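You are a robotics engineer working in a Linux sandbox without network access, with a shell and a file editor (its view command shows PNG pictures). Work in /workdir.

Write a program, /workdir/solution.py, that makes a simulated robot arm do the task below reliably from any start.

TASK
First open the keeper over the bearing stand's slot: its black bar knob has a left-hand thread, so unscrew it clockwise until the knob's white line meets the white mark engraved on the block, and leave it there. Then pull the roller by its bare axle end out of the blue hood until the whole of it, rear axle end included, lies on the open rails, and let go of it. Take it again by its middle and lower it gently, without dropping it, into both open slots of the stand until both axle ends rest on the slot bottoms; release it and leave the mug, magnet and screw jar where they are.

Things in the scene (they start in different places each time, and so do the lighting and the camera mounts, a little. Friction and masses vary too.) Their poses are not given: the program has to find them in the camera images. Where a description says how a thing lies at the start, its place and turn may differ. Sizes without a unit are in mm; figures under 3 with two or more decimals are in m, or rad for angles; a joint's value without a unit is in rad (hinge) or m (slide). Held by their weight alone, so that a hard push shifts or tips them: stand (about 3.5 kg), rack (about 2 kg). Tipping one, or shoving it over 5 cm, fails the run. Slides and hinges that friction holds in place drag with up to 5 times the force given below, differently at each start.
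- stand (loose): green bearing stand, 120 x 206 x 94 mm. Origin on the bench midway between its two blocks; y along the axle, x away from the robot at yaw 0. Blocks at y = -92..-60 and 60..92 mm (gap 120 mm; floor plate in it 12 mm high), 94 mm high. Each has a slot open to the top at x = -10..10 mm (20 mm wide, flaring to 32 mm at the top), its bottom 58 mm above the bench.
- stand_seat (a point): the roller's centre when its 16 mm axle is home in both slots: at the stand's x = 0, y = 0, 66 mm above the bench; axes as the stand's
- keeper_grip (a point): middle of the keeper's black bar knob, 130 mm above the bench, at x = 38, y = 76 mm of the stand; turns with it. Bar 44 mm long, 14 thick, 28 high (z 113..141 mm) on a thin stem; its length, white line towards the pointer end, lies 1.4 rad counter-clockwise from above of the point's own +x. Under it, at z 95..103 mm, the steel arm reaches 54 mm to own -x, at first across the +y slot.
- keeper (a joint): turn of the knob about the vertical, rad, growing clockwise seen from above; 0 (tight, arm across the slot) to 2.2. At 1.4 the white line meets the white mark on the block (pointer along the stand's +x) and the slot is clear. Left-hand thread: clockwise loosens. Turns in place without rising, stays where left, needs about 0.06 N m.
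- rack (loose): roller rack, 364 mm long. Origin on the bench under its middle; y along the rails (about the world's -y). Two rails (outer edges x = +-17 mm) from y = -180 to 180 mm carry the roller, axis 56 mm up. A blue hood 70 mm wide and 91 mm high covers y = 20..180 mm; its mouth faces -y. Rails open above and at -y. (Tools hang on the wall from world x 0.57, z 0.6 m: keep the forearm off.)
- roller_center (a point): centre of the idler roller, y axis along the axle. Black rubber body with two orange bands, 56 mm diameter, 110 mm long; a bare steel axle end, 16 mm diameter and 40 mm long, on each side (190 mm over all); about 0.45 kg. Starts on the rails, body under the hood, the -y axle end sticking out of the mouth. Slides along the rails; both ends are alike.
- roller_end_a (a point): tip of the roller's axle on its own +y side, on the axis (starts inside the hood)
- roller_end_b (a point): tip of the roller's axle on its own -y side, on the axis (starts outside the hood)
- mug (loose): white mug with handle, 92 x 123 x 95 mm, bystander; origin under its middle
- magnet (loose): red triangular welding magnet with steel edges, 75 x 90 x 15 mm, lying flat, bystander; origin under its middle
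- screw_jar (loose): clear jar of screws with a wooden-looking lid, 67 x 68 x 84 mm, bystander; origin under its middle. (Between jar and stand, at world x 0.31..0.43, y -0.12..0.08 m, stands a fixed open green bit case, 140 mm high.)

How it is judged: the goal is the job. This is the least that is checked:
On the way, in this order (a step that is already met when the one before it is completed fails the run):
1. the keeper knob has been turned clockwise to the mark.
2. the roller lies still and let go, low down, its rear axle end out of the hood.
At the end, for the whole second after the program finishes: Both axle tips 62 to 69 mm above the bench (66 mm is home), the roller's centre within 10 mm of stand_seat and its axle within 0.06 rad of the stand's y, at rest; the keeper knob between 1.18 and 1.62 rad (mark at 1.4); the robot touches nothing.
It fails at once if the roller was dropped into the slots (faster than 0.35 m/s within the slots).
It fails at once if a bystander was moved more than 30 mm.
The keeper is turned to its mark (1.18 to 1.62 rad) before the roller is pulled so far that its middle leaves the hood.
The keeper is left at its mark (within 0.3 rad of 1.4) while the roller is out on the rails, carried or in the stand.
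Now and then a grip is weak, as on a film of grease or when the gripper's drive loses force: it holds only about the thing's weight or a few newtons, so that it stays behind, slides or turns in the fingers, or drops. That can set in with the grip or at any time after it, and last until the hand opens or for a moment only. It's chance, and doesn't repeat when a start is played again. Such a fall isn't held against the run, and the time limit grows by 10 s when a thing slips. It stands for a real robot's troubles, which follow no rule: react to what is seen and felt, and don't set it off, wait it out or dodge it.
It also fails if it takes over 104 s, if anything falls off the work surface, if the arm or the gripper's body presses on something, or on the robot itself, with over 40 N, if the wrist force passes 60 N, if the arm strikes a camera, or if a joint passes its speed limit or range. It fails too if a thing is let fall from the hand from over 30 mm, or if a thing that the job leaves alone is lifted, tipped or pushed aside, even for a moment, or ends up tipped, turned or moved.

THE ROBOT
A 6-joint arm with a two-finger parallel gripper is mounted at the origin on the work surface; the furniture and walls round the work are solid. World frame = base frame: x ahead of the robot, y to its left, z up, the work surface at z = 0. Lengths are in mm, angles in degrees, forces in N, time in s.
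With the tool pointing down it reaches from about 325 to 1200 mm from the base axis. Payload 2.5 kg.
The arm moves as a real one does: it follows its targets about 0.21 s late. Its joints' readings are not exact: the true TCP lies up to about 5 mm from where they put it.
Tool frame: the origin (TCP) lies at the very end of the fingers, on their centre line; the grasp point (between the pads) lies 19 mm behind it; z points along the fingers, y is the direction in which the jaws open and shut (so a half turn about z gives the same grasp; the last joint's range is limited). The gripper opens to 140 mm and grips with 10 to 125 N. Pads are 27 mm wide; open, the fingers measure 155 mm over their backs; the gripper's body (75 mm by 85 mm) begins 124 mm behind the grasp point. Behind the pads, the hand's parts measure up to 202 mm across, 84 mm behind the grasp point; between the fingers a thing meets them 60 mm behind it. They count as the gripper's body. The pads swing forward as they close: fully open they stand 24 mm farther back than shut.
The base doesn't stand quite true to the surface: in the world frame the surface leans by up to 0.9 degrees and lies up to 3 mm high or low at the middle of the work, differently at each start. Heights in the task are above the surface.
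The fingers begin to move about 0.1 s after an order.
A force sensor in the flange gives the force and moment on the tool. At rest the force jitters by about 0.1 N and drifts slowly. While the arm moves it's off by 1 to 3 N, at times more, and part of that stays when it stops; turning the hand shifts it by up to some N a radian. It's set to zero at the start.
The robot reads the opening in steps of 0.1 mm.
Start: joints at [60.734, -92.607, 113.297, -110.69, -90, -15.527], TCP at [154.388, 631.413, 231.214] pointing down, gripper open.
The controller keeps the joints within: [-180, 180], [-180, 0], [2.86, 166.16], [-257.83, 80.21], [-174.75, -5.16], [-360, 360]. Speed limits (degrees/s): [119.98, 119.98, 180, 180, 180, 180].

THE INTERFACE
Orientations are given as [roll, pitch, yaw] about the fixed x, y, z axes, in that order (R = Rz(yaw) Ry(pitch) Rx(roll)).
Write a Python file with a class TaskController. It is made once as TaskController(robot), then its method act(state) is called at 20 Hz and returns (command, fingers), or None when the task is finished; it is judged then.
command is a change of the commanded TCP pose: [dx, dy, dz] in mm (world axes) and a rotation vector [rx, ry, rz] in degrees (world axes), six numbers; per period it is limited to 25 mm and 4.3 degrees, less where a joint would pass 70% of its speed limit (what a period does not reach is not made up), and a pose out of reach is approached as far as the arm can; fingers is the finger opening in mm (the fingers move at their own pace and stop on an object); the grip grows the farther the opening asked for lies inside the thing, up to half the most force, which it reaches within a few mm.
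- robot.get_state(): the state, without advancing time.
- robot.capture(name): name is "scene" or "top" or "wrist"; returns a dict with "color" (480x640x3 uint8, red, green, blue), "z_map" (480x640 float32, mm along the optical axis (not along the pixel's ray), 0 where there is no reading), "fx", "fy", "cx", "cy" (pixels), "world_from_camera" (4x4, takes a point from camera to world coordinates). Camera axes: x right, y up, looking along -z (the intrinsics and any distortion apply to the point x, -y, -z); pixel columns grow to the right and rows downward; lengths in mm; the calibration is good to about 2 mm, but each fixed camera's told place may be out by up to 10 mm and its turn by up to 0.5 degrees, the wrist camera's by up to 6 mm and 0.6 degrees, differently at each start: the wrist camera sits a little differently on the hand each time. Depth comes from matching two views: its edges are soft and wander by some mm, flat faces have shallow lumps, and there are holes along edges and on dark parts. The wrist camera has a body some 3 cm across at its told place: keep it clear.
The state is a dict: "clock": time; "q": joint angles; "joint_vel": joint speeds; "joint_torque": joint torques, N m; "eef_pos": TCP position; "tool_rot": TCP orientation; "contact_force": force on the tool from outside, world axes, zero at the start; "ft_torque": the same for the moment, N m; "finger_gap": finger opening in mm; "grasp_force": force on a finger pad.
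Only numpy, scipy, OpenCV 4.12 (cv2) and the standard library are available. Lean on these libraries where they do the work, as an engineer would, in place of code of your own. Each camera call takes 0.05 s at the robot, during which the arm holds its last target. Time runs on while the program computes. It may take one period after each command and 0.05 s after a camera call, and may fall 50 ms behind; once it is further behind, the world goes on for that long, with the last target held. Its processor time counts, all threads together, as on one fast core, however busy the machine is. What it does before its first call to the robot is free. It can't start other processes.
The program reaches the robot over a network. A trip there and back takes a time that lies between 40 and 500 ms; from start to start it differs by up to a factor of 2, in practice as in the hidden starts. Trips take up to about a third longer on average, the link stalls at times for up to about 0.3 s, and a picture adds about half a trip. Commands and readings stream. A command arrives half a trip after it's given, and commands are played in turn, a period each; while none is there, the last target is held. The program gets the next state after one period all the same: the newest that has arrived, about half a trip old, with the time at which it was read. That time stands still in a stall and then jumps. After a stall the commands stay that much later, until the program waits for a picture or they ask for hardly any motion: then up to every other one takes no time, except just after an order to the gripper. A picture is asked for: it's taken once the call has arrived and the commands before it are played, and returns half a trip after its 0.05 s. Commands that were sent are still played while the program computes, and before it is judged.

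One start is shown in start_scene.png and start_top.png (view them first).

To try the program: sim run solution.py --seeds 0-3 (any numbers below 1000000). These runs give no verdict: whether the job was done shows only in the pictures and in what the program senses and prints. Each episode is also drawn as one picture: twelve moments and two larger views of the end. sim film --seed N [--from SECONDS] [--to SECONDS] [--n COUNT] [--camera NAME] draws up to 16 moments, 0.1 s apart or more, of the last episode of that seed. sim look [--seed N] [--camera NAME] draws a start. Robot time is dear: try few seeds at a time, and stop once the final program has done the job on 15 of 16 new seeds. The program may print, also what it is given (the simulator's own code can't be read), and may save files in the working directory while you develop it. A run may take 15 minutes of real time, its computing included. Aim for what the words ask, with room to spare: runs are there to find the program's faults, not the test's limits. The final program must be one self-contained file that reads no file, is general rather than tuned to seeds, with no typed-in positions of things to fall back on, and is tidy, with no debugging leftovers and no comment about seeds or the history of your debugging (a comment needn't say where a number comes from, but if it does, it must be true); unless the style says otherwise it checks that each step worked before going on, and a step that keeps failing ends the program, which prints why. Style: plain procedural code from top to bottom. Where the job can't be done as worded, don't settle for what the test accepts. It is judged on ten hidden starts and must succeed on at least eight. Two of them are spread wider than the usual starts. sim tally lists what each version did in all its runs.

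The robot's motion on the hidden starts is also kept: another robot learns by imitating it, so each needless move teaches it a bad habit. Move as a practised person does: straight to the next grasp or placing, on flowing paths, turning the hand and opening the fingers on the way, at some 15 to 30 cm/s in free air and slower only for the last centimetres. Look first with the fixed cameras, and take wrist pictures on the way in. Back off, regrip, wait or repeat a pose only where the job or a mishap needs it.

View /workdir/start_scene.png

View /workdir/start_top.png

```bash
cd /workdir; ls -la; sim --help; sim run --help; sim film --help; sim look --help; nproc; python3 -c "import cv2,scipy,numpy;print(cv2.__version__,scipy.__version__,numpy.__version__)"; python3 -c "import matplotlib"
```

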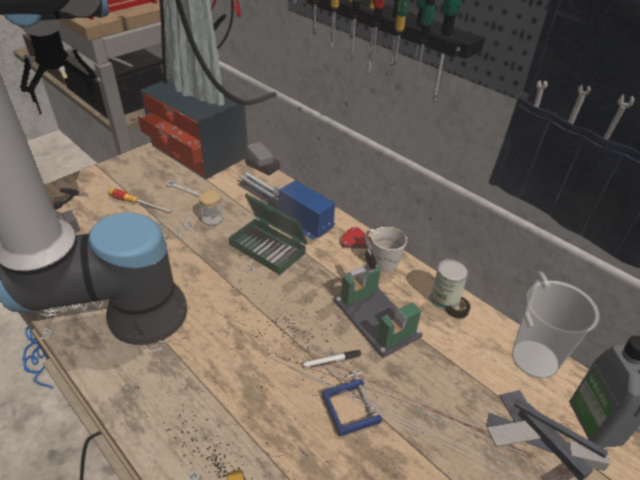

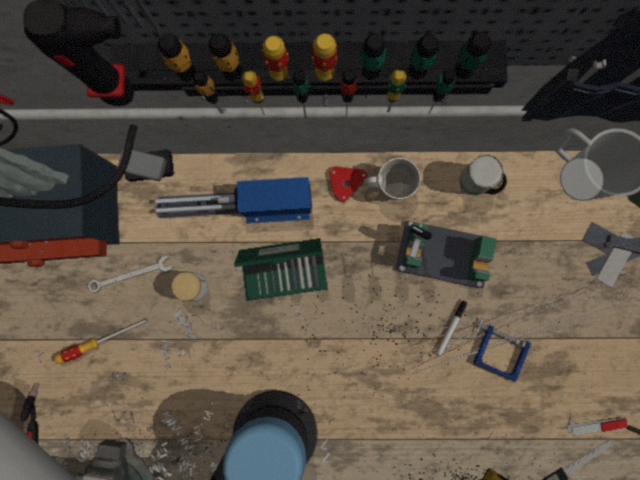

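```text
total 916
drwxr-xr-x  3 agent agent   4096 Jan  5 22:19 .
drwxr-xr-x 23 root  root    4096 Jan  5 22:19 ..
drwxr-xr-x  2 agent agent   4096 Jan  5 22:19 pics
-rw-r--r--  1 agent agent 430895 Jan  1  1970 start_scene.png
-rw-r--r--  1 agent agent 488716 Jan  1  1970 start_top.png
usage: sim [-h] {run,look,film,tally} ...

positional arguments:
  {run,look,film,tally}

options:
  -h, --help            show this help message and exit
usage: sim run [-h] [--seeds SEEDS] [--film] program

positional arguments:
  program

options:
  -h, --help     show this help message and exit
  --seeds SEEDS
  --film
usage: sim film [-h] [--seed SEED] [--from START] [--to STOP] [--n N]
                [--camera CAMERA]

options:
  -h, --help       show this help message and exit
  --seed SEED
  --from START
  --to STOP
  --n N
  --camera CAMERA
usage: sim look [-h] [--seed SEED] [--camera CAMERA]

options:
  -h, --help       show this help message and exit
  --seed SEED
  --camera CAMERA
4
4.12.0 1.16.1 2.3.5
Traceback (most recent call last):
  File "<string>", line 1, in <module>
    import matplotlib
ModuleNotFoundError: No module named 'matplotlib'
```

```bash
cd /workdir; mkdir -p data; cat > probe0.py <<'E'
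import numpy as np, pickle, time, os
class TaskController:
    def __init__(s, robot):
        s.r=robot
    def act(s, st):
        d={'st':st}
        for n in ('top','scene','wrist'):
            d[n]=s.r.capture(n); print(n, s.r.get_state()['clock'])
        k=len([f for f in os.listdir('/workdir/data') if f.startswith('start')])
        pickle.dump(d,open(f'/workdir/data/start_{time.time():.3f}.pkl','wb'))
        np.set_printoptions(precision=3,suppress=True)
        print(st)
        for n in ('top','scene','wrist'):
            print({k:v for k,v in d[n].items() if k not in('color','z_map')})
        return None
E
time sim run probe0.py --seeds 0-1; ls data pics; sim tally
```

```bash
cd /workdir; for s in 2 3 4 5 6 7; do sim look --seed $s --camera top; done; ls pics
```

```text
seed 0: ran (1.94 s)
  peaks (forces smoothed over 0.04 s; joint_speed as a share of its limit): {'wrist_N': 0.03, 'joint_speed': 0.0}
  printed:
    top 0.1583
    scene 0.375
    wrist 0.5667
    {'clock': 0.0, 'q': array([  60.733,  -92.607,  113.297, -110.69 ,  -90.   ,  -15.527]), 'joint_vel': array([ 0.055, -0.028, -0.086, -0.068, -0.063, -0.019]), 'joint_torque': array([  0.083, -40.806, -44.432,  -4.279,  -0.029,   0.015]), 'eef_pos': array([154.389, 631.411, 231.212]), 'tool_rot': array([180.   ,  -0.   ,  76.261]), 'contact_force': array([0., 0., 0.]), 'ft_torque': array([-0.   , -0.001,  0.001]), 'grasp_force': 0.0, 'finger_gap': 140.049}
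    {'fx': 606.4459741415984, 'fy': 606.4459741415984, 'cx': 325.32480816917877, 'cy': 227.5082548133691, 'world_from_camera': array([[  -0.   ,    0.996,   -0.087,  333.167],
           [  -1.   ,   -0.001,   -0.007, -123.948],
           [  -0.007,    0.087,    0.996, 1415.457],
           [   0.   ,    0.   ,    0.   ,    1.   ]])}
    {'fx': 525.2183666689187, 'fy': 525.2183666689187, 'cx': 307.28797884797405, 'cy': 233.56436182145174, 'world_from_camera': array([[   0.702,    0.485,   -0.522, -294.184],
           [  -0.712,    0.441,   -0.547, -892.557],
           [  -0.035,    0.755,    0.654,  998.765],
           [   0.   ,    0.   ,    0.   ,    1.   ]])}
    {'fx': 449.90265034408424, 'fy': 449.90265034408424, 'cx': 321.3556936507419, 'cy': 240.40815062936161, 'world_from_camera': array([[  0.971,   0.232,   0.052, 179.428],
           [ -0.238,   0.948,   0.213, 701.134],
           [  0.   ,  -0.22 ,   0.976, 455.192],
           [  0.   ,   0.   ,   0.   ,   1.   ]])}
seed 1: ran (2.1 s)
  peaks (forces smoothed over 0.04 s; joint_speed as a share of its limit): {'wrist_N': 0.03, 'joint_speed': 0.0}
  printed:
    top 0.2
    scene 0.45
    wrist 0.7083
    {'clock': 0.0, 'q': array([  60.734,  -92.607,  113.297, -110.69 ,  -90.   ,  -15.527]), 'joint_vel': array([-0.034,  0.029, -0.093,  0.017,  0.124,  0.086]), 'joint_torque': array([ -0.63 , -39.744, -44.661,  -4.306,  -0.003,   0.034]), 'eef_pos': array([154.388, 631.413, 231.213]), 'tool_rot': array([180.   ,  -0.   ,  76.261]), 'contact_force': array([0., 0., 0.]), 'ft_torque': array([0.014, 0.01 , 0.005]), 'grasp_force': 0.0, 'finger_gap': 140.049}
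    {'fx': 606.4459741415984, 'fy': 606.4459741415984, 'cx': 325.32480816917877, 'cy': 227.5082548133691, 'world_from_camera': array([[  -0.019,    0.999,   -0.051,  345.085],
           [  -1.   ,   -0.019,    0.005, -120.157],
           [   0.004,    0.051,    0.999, 1406.093],
           [   0.   ,    0.   ,    0.   ,    1.   ]])}
    {'fx': 525.2183666689187, 'fy': 525.2183666689187, 'cx': 307.28797884797405, 'cy': 233.56436182145174, 'world_from_camera': array([[   0.711,    0.471,   -0.523, -264.051],
           [  -0.703,    0.463,   -0.54 , -863.814],
           [  -0.012,    0.751,    0.66 , 1010.306],
           [   0.   ,    0.   ,    0.   ,    1.   ]])}
    {'fx': 449.90265034408424, 'fy': 449.90265034408424, 'cx': 321.3556936507419, 'cy': 240.40815062936161, 'world_from_camera': array([[  0.971,   0.232,   0.052, 179.429],
           [ -0.238,   0.948,   0.213, 701.134],
           [  0.   ,  -0.22 ,   0.976, 455.196],
           [  0.   ,   0.   ,   0.   ,   1.   ]])}
2 run
data:
start_1799187648.874.pkl
start_1799187648.951.pkl

pics:
version 1, probe0.py: 2 runs, on seeds 0-1; peak wrist force 0 N, highest fall 0 mm, largest shift of a thing to be left alone 0 mm
The program as it stands hasn't run.

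real	0m7.924s
user	0m0.031s
sys	0m0.000s
```

```text
picture: /workdir/pics/look_1.png
picture: /workdir/pics/look_2.png
picture: /workdir/pics/look_3.png
picture: /workdir/pics/look_4.png
picture: /workdir/pics/look_5.png
picture: /workdir/pics/look_6.png
look_1.png
look_2.png
look_3.png
look_4.png
look_5.png
look_6.png
```

```bash
cd /workdir; python3 -c "
import cv2,numpy as np
im=[cv2.imread(f'pics/look_{i}.png') for i in range(1,7)]
print(im[0].shape)
cv2.imwrite('m.png',np.vstack([np.hstack(im[i:i+2]) for i in (0,2,4)]))
"; sim look --seed 0; sim look --seed 0 --camera wrist;  sim look --seed 0 --camera xx
```

View /workdir/m.png

```text
(480, 640, 3)
picture: /workdir/pics/look_7.png
picture: /workdir/pics/look_8.png
refused: cameras: scene, top, wrist
```

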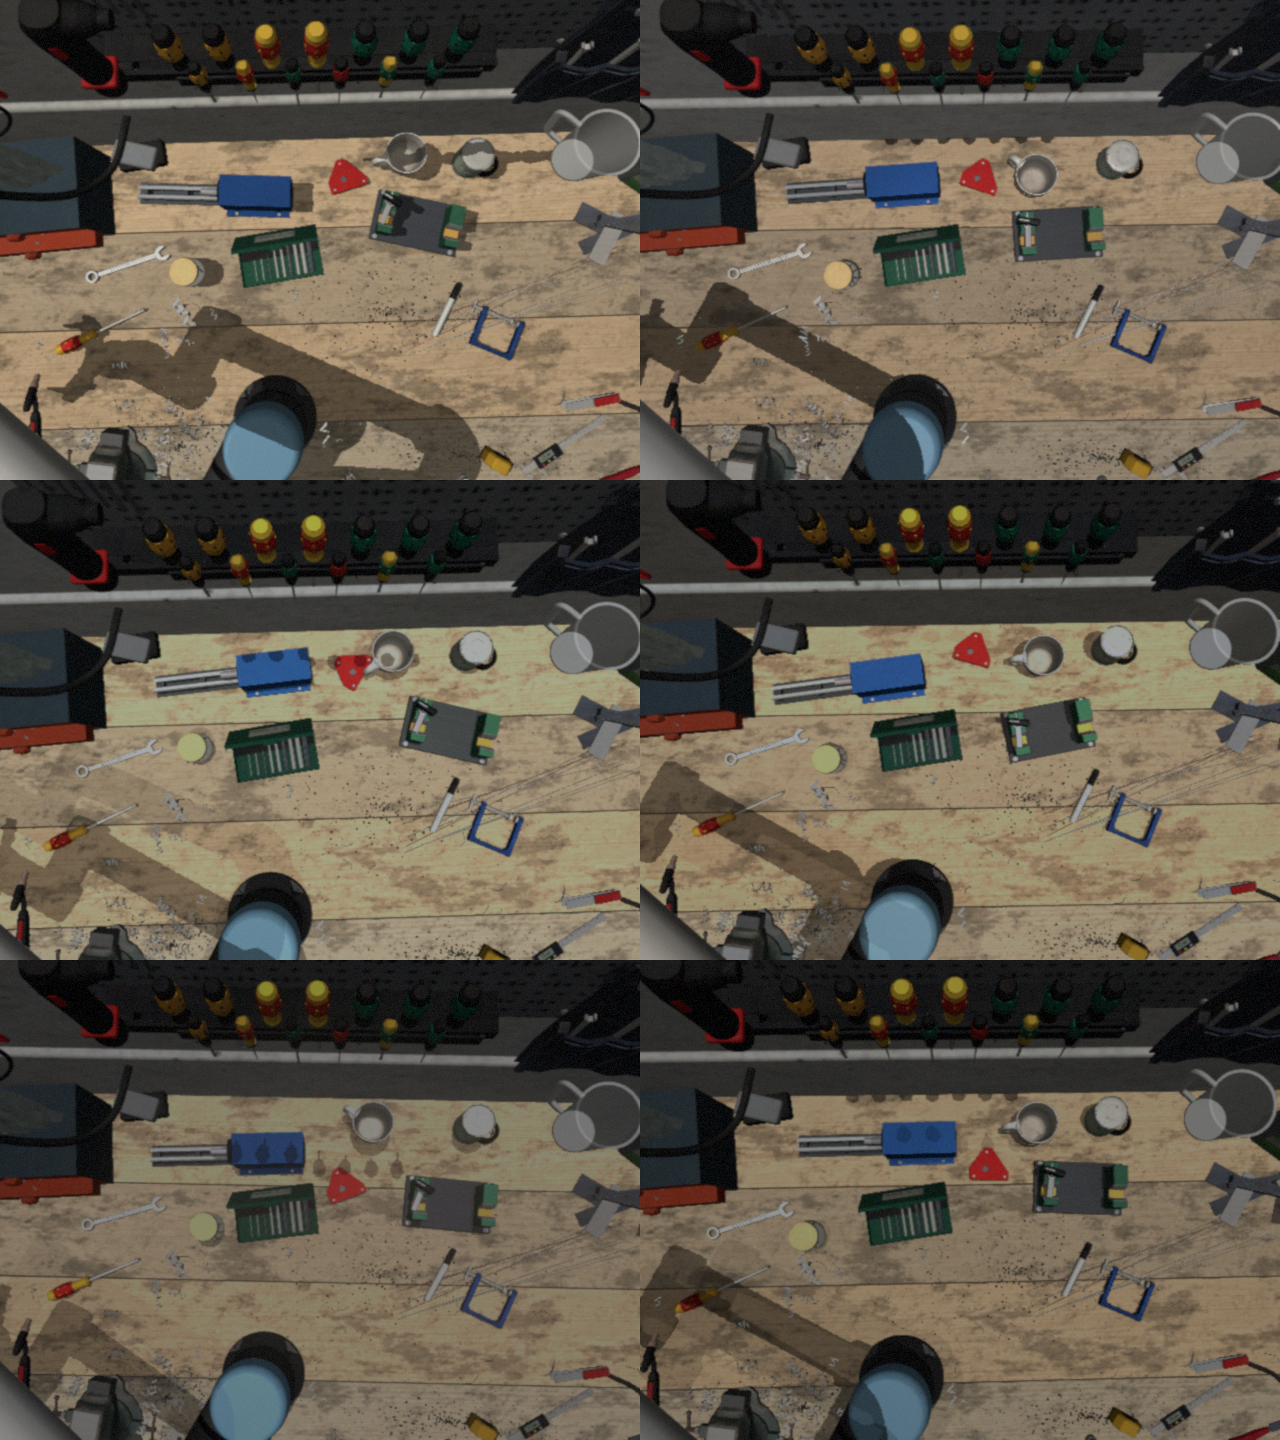

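```bash
cd /workdir; cat > viz.py <<'E'
import numpy as np, cv2, pickle, glob
def cloud(c):
    z=c['z_map']; v,u=np.mgrid[:480,:640]
    P=np.stack([(u-c['cx'])/c['fx']*z,-(v-c['cy'])/c['fy']*z,-z],-1)
    T=c['world_from_camera']; return P@T[:3,:3].T+T[:3,3], z>0
def ortho(c,x0,x1,y0,y1,res,zmax=200,k=3):
    P,ok=cloud(c); p=P[ok]; col=c['color'][ok][:,::-1]
    o=np.argsort(p[:,2]); p=p[o]; col=col[o]
    H=int((x1-x0)/res);W=int((y1-y0)/res)
    r=((x1-p[:,0])/res).astype(int); cc=((y1-p[:,1])/res).astype(int)
    a=np.zeros((H,W,3),np.uint8); b=a.copy()
    hc=cv2.applyColorMap(np.clip((p[:,2]+10)/zmax*255,0,255).astype(np.uint8)[:,None],cv2.COLORMAP_TURBO)[:,0]
    for i in range(k):
      for j in range(k):
        m=(r+i>=0)&(r+i<H)&(cc+j>=0)&(cc+j<W)
        a[r[m]+i,cc[m]+j]=col[m]; b[r[m]+i,cc[m]+j]=hc[m]
    for im in (a,b):
        for x in range(int(np.ceil(x0/100))*100,x1,100): cv2.putText(im,f'-{x}',(0,int((x1-x)/res)+4),0,.4,(255,255,255))
        for y in range(int(np.ceil(y0/100))*100,y1,100): cv2.putText(im,f'|{y}',(int((y1-y)/res),10),0,.4,(255,255,255))
    return a,b
def hmap(c,zmax=160):
    P,ok=cloud(c)
    h=cv2.applyColorMap(np.clip((P[...,2]+10)/zmax*255,0,255).astype(np.uint8),cv2.COLORMAP_TURBO); h[~ok]=0
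    return h
E
python3 -c "
from viz import *
d=pickle.load(open(sorted(glob.glob('data/start*'))[0],'rb'))
a,b=ortho(d['top'],150,800,-650,700,1.1,300)
cv2.imwrite('m.png',np.vstack([a,b]))
a,b=ortho(d['scene'],0,800,-650,900,1.3,900)
cv2.imwrite('m2.png',np.vstack([a,b]))
cv2.imwrite('m3.png',np.vstack([np.hstack([d[n]['color'][...,::-1],hmap(d[n],z)]) for n,z in (('wrist',300),('scene',900))]))
"
```

View /workdir/m.png

View /workdir/m2.png

View /workdir/m3.png

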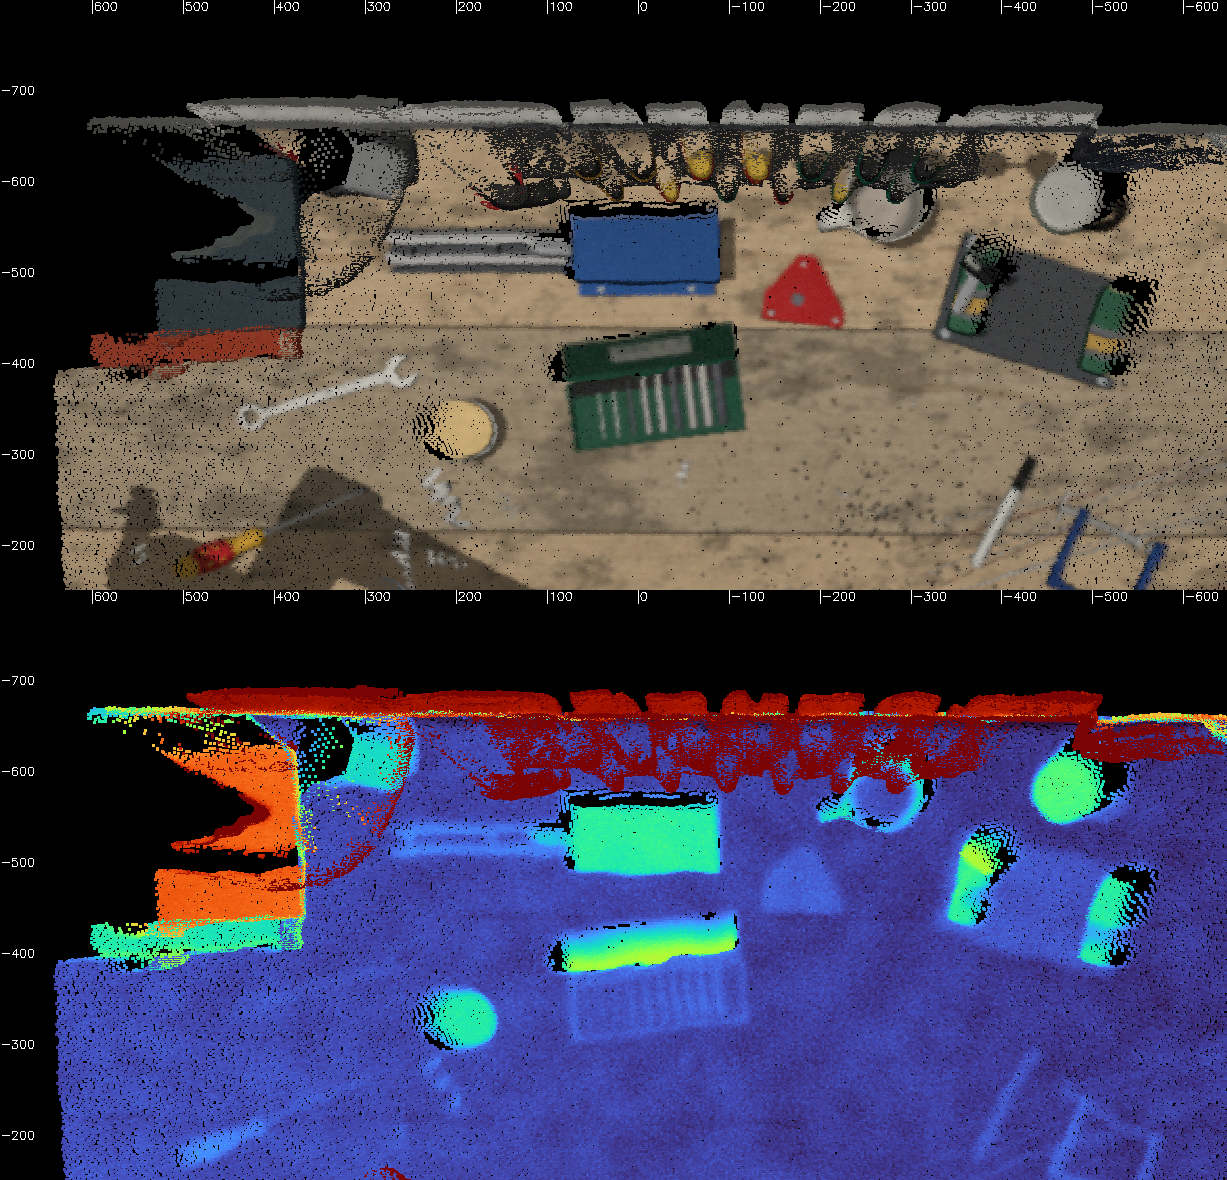

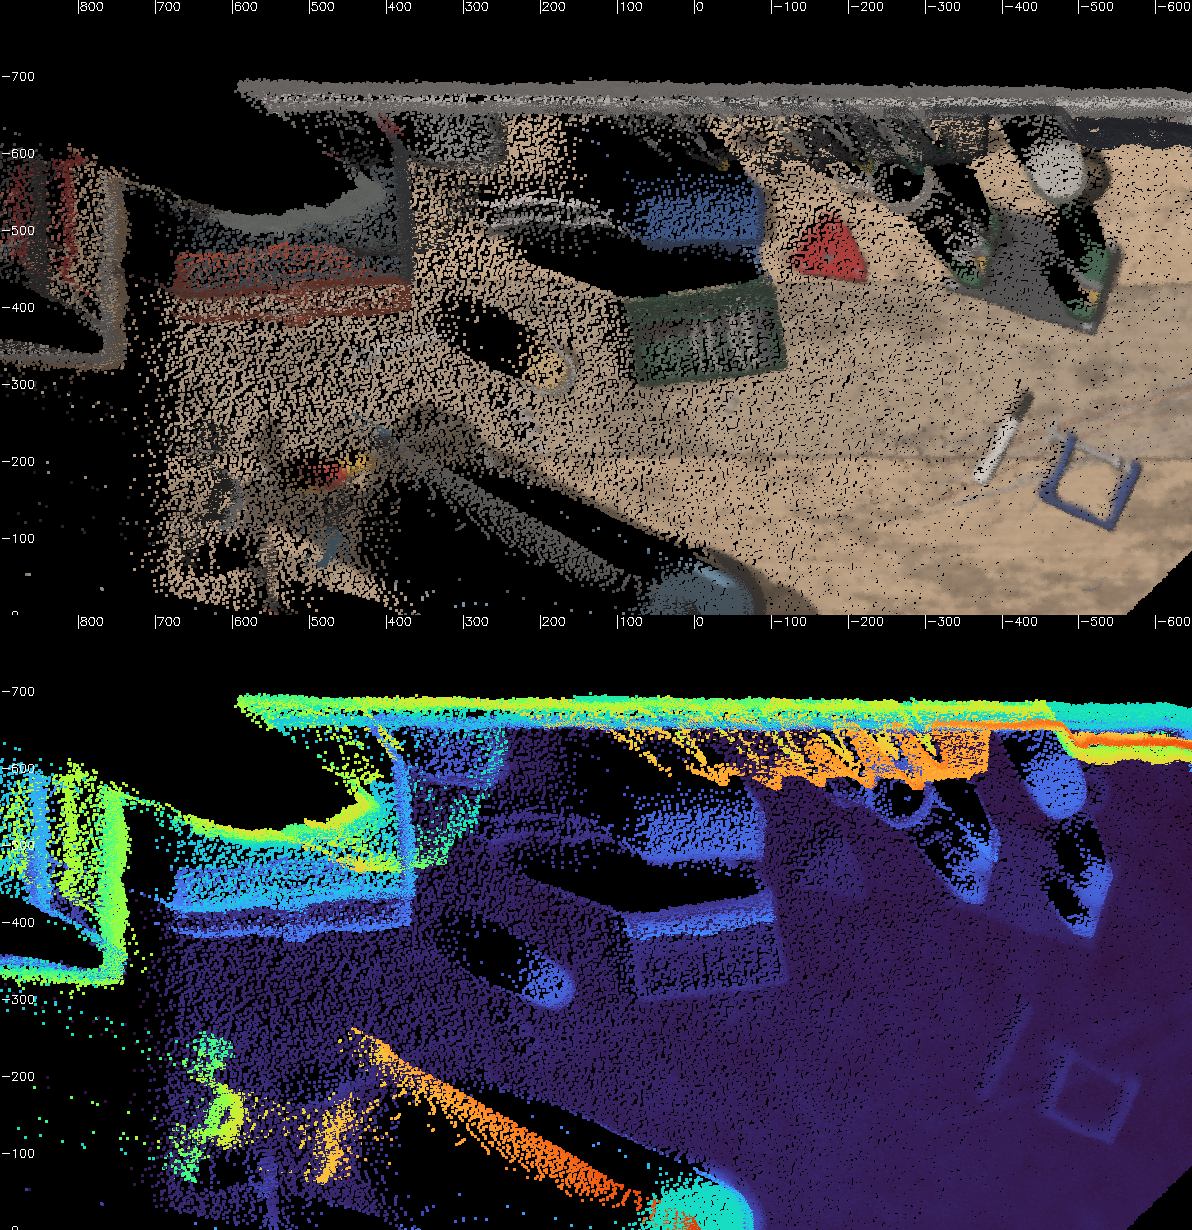

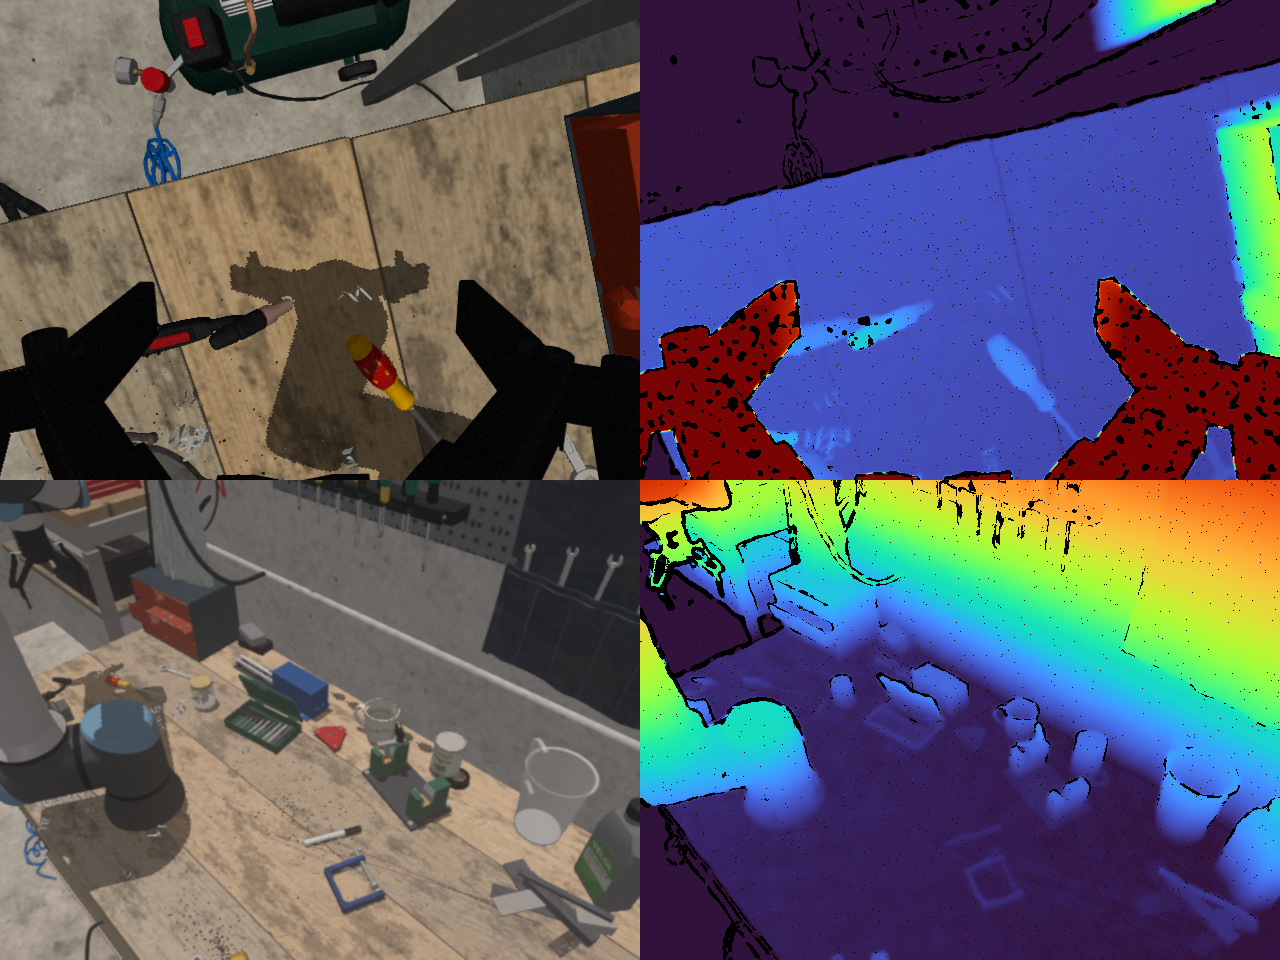

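```bash
cd /workdir; python3 -c "
from viz import *
np.set_printoptions(linewidth=250)
ims=[]
for f in sorted(glob.glob('data/start*')):
  d=pickle.load(open(f,'rb'))
  ims.append(np.hstack([cv2.resize(x[170:290,360:510],None,fx=4,fy=4,interpolation=cv2.INTER_CUBIC) for x in (d['top']['color'][...,::-1],hmap(d['top']))]))
cv2.imwrite('m.png',np.vstack(ims))
for n in ('top','scene'):
  P,ok=cloud(d[n]);p=P[ok]; p=p[p[:,0]>360]
  print(n,'min x by z (rows) and y (cols)'); ys=np.arange(-600,600,50); print('   ',ys)
  for z in range(700,100,-40):
    r=[]
    for y in ys:
      q=p[(p[:,2]>z)&(p[:,2]<z+40)&(p[:,1]>y)&(p[:,1]<y+50)]
      r.append(int(np.sort(q[:,0])[2]) if len(q)>3 else -999)
    print(z,np.array(r+[-999])[:].__str__())
"
```

View /workdir/m.png

```text
top min x by z (rows) and y (cols)
    [-600 -550 -500 -450 -400 -350 -300 -250 -200 -150 -100  -50    0   50  100  150  200  250  300  350  400  450  500  550]
700 [-999 -999  631 -999 -999  599  600  599  599  597  602  603  600  597  571  568 -999 -999 -999 -999 -999 -999 -999 -999 -999]
660 [-999  637  632  655  655  597  574  576  576  573  573  575  576  592  567  565  602 -999 -999 -999 -999 -999 -999 -999 -999]
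620 [-999  636  632  654  604  591  574  577  577  574  573  575  576  583  570  567 -999 -999 -999 -999 -999 -999 -999 -999 -999]
580 [ 638  636  634  653  600  590  577  580  585  577  579  579  580  589  595  577  625 -999  671 -999 -999 -999 -999 -999 -999]
540 [ 611  606  612  653  611  598  587  592  599  592  591  589  593  594  605  606 -999  643  674 -999 -999 -999 -999 -999 -999]
500 [ 610  606  612  653  654  610  605 -999 -999 -999 -999 -999  610  602  624 -999 -999  653  669  679 -999 -999 -999 -999 -999]
460 [ 611  613  617  664  627  618 -999 -999 -999 -999 -999 -999  623  610  631 -999 -999 -999  666  678 -999 -999 -999 -999 -999]
420 [ 616  620  620  674 -999  625 -999 -999  634 -999 -999 -999  631  619  648 -999 -999 -999  668  462  676 -999 -999 -999 -999]
380 [ 622  623  619  665  643 -999 -999 -999  648 -999  622 -999  640  630  661 -999 -999 -999  670  461  462 -999 -999 -999 -999]
340 [ 627  622  619  664  660  654 -999 -999  658 -999  624  663  634  642  655  665  663 -999  470  462  474 -999 -999 -999 -999]
300 [ 630  625  623  667  665  663  671  666  665  664  636  666  644  649  660  672  668 -999  473  469  528  521 -999 -999 -999]
260 [ 639  634  639  653  654  649  652  653  644  648  642  651  645  645  652  651  654  517  483  490  523  510 -999 -999 -999]
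220 [ 643  642  644  650  651  650  650  651  649  650  648  651  648  646  649  649  651  538  512  430  427  425  424 -999 -999]
180 [ 648  649  650  650  650  652  650  651  651  651  652  651  646  646  649  648  650  627  540  427  424  421  408 -999 -999]
140 [ 647  649  650  650  651  651  648  425  649  649  650  379  379  645  648  648  650  637  549  427  423  420  405 -999 -999]
scene min x by z (rows) and y (cols)
    [-600 -550 -500 -450 -400 -350 -300 -250 -200 -150 -100  -50    0   50  100  150  200  250  300  350  400  450  500  550]
700 [ 634  639  635  662 -999 -999 -999 -999 -999 -999 -999 -999 -999 -999 -999 -999 -999 -999 -999 -999 -999 -999 -999 -999 -999]
660 [ 639  641  638  661  661  603  583  583  584 -999 -999 -999 -999 -999 -999 -999 -999 -999 -999 -999 -999 -999 -999 -999 -999]
620 [ 639  643  639  661  607  599  580  583  584  584  583  581  585 -999 -999 -999 -999 -999 -999 -999 -999 -999 -999 -999 -999]
580 [ 640  642  644  661  600  597  582  584  588  585  584  586  584  593  610  632 -999 -999 -999 -999 -999 -999 -999 -999 -999]
540 [ 618  617  624  660  655  630  623  626  617  612  611  614  621  623  650  647  668  688  691 -999  474  478 -999 -999 -999]
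500 [ 617  618  623  660  659  634  634  654  624  623  629  640  626  643  661  665  670  682  684  625  472  483  510  518 -999]
460 [ 617  620  627  680  681  683  635  674  670  635  655  651  642  671  666  681  680  681  681  630  470  490  509  515 -999]
420 [ 627  627  634  681  681  681  674  680  683  683  672  672  680  681  680  681  681  682  682  469  471  493  512  517 -999]
380 [ 632  632  629  681  681  681  683  680  682  683  682  682  681  680  681  682  682  681  682  472  480  501  511  512 -999]
340 [ 635  628  628  682  682  681  683  681  681  684  681  682  683  683  682  684  684  682  479  478  503  510  511  510 -999]
300 [ 639  642  646  682  683  681  680  681  681  681  680  683  680  679  680  683  681  680  486  495  518  517  507  504 -999]
260 [ 660  664  661  663  665  667  662  661  662  659  660  668  663  661  663  659  628  521  512  513  523  513  503  501 -999]
220 [ 657  659  659  658  659  659  659  659  659  658  659  660  659  660  659  656  658  600  594  450  446  464  441  434 -999]
180 [ 656  658  659  656  659  660  656  656  660  660  662  658  658  660  660  659  658  659  642  437  432  424  419  418 -999]
140 [ 658  657  658  656  657  659  430  658  661  655  657  385  656  657  656  657  660  655  656  436  433  430  420  418 -999]
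```

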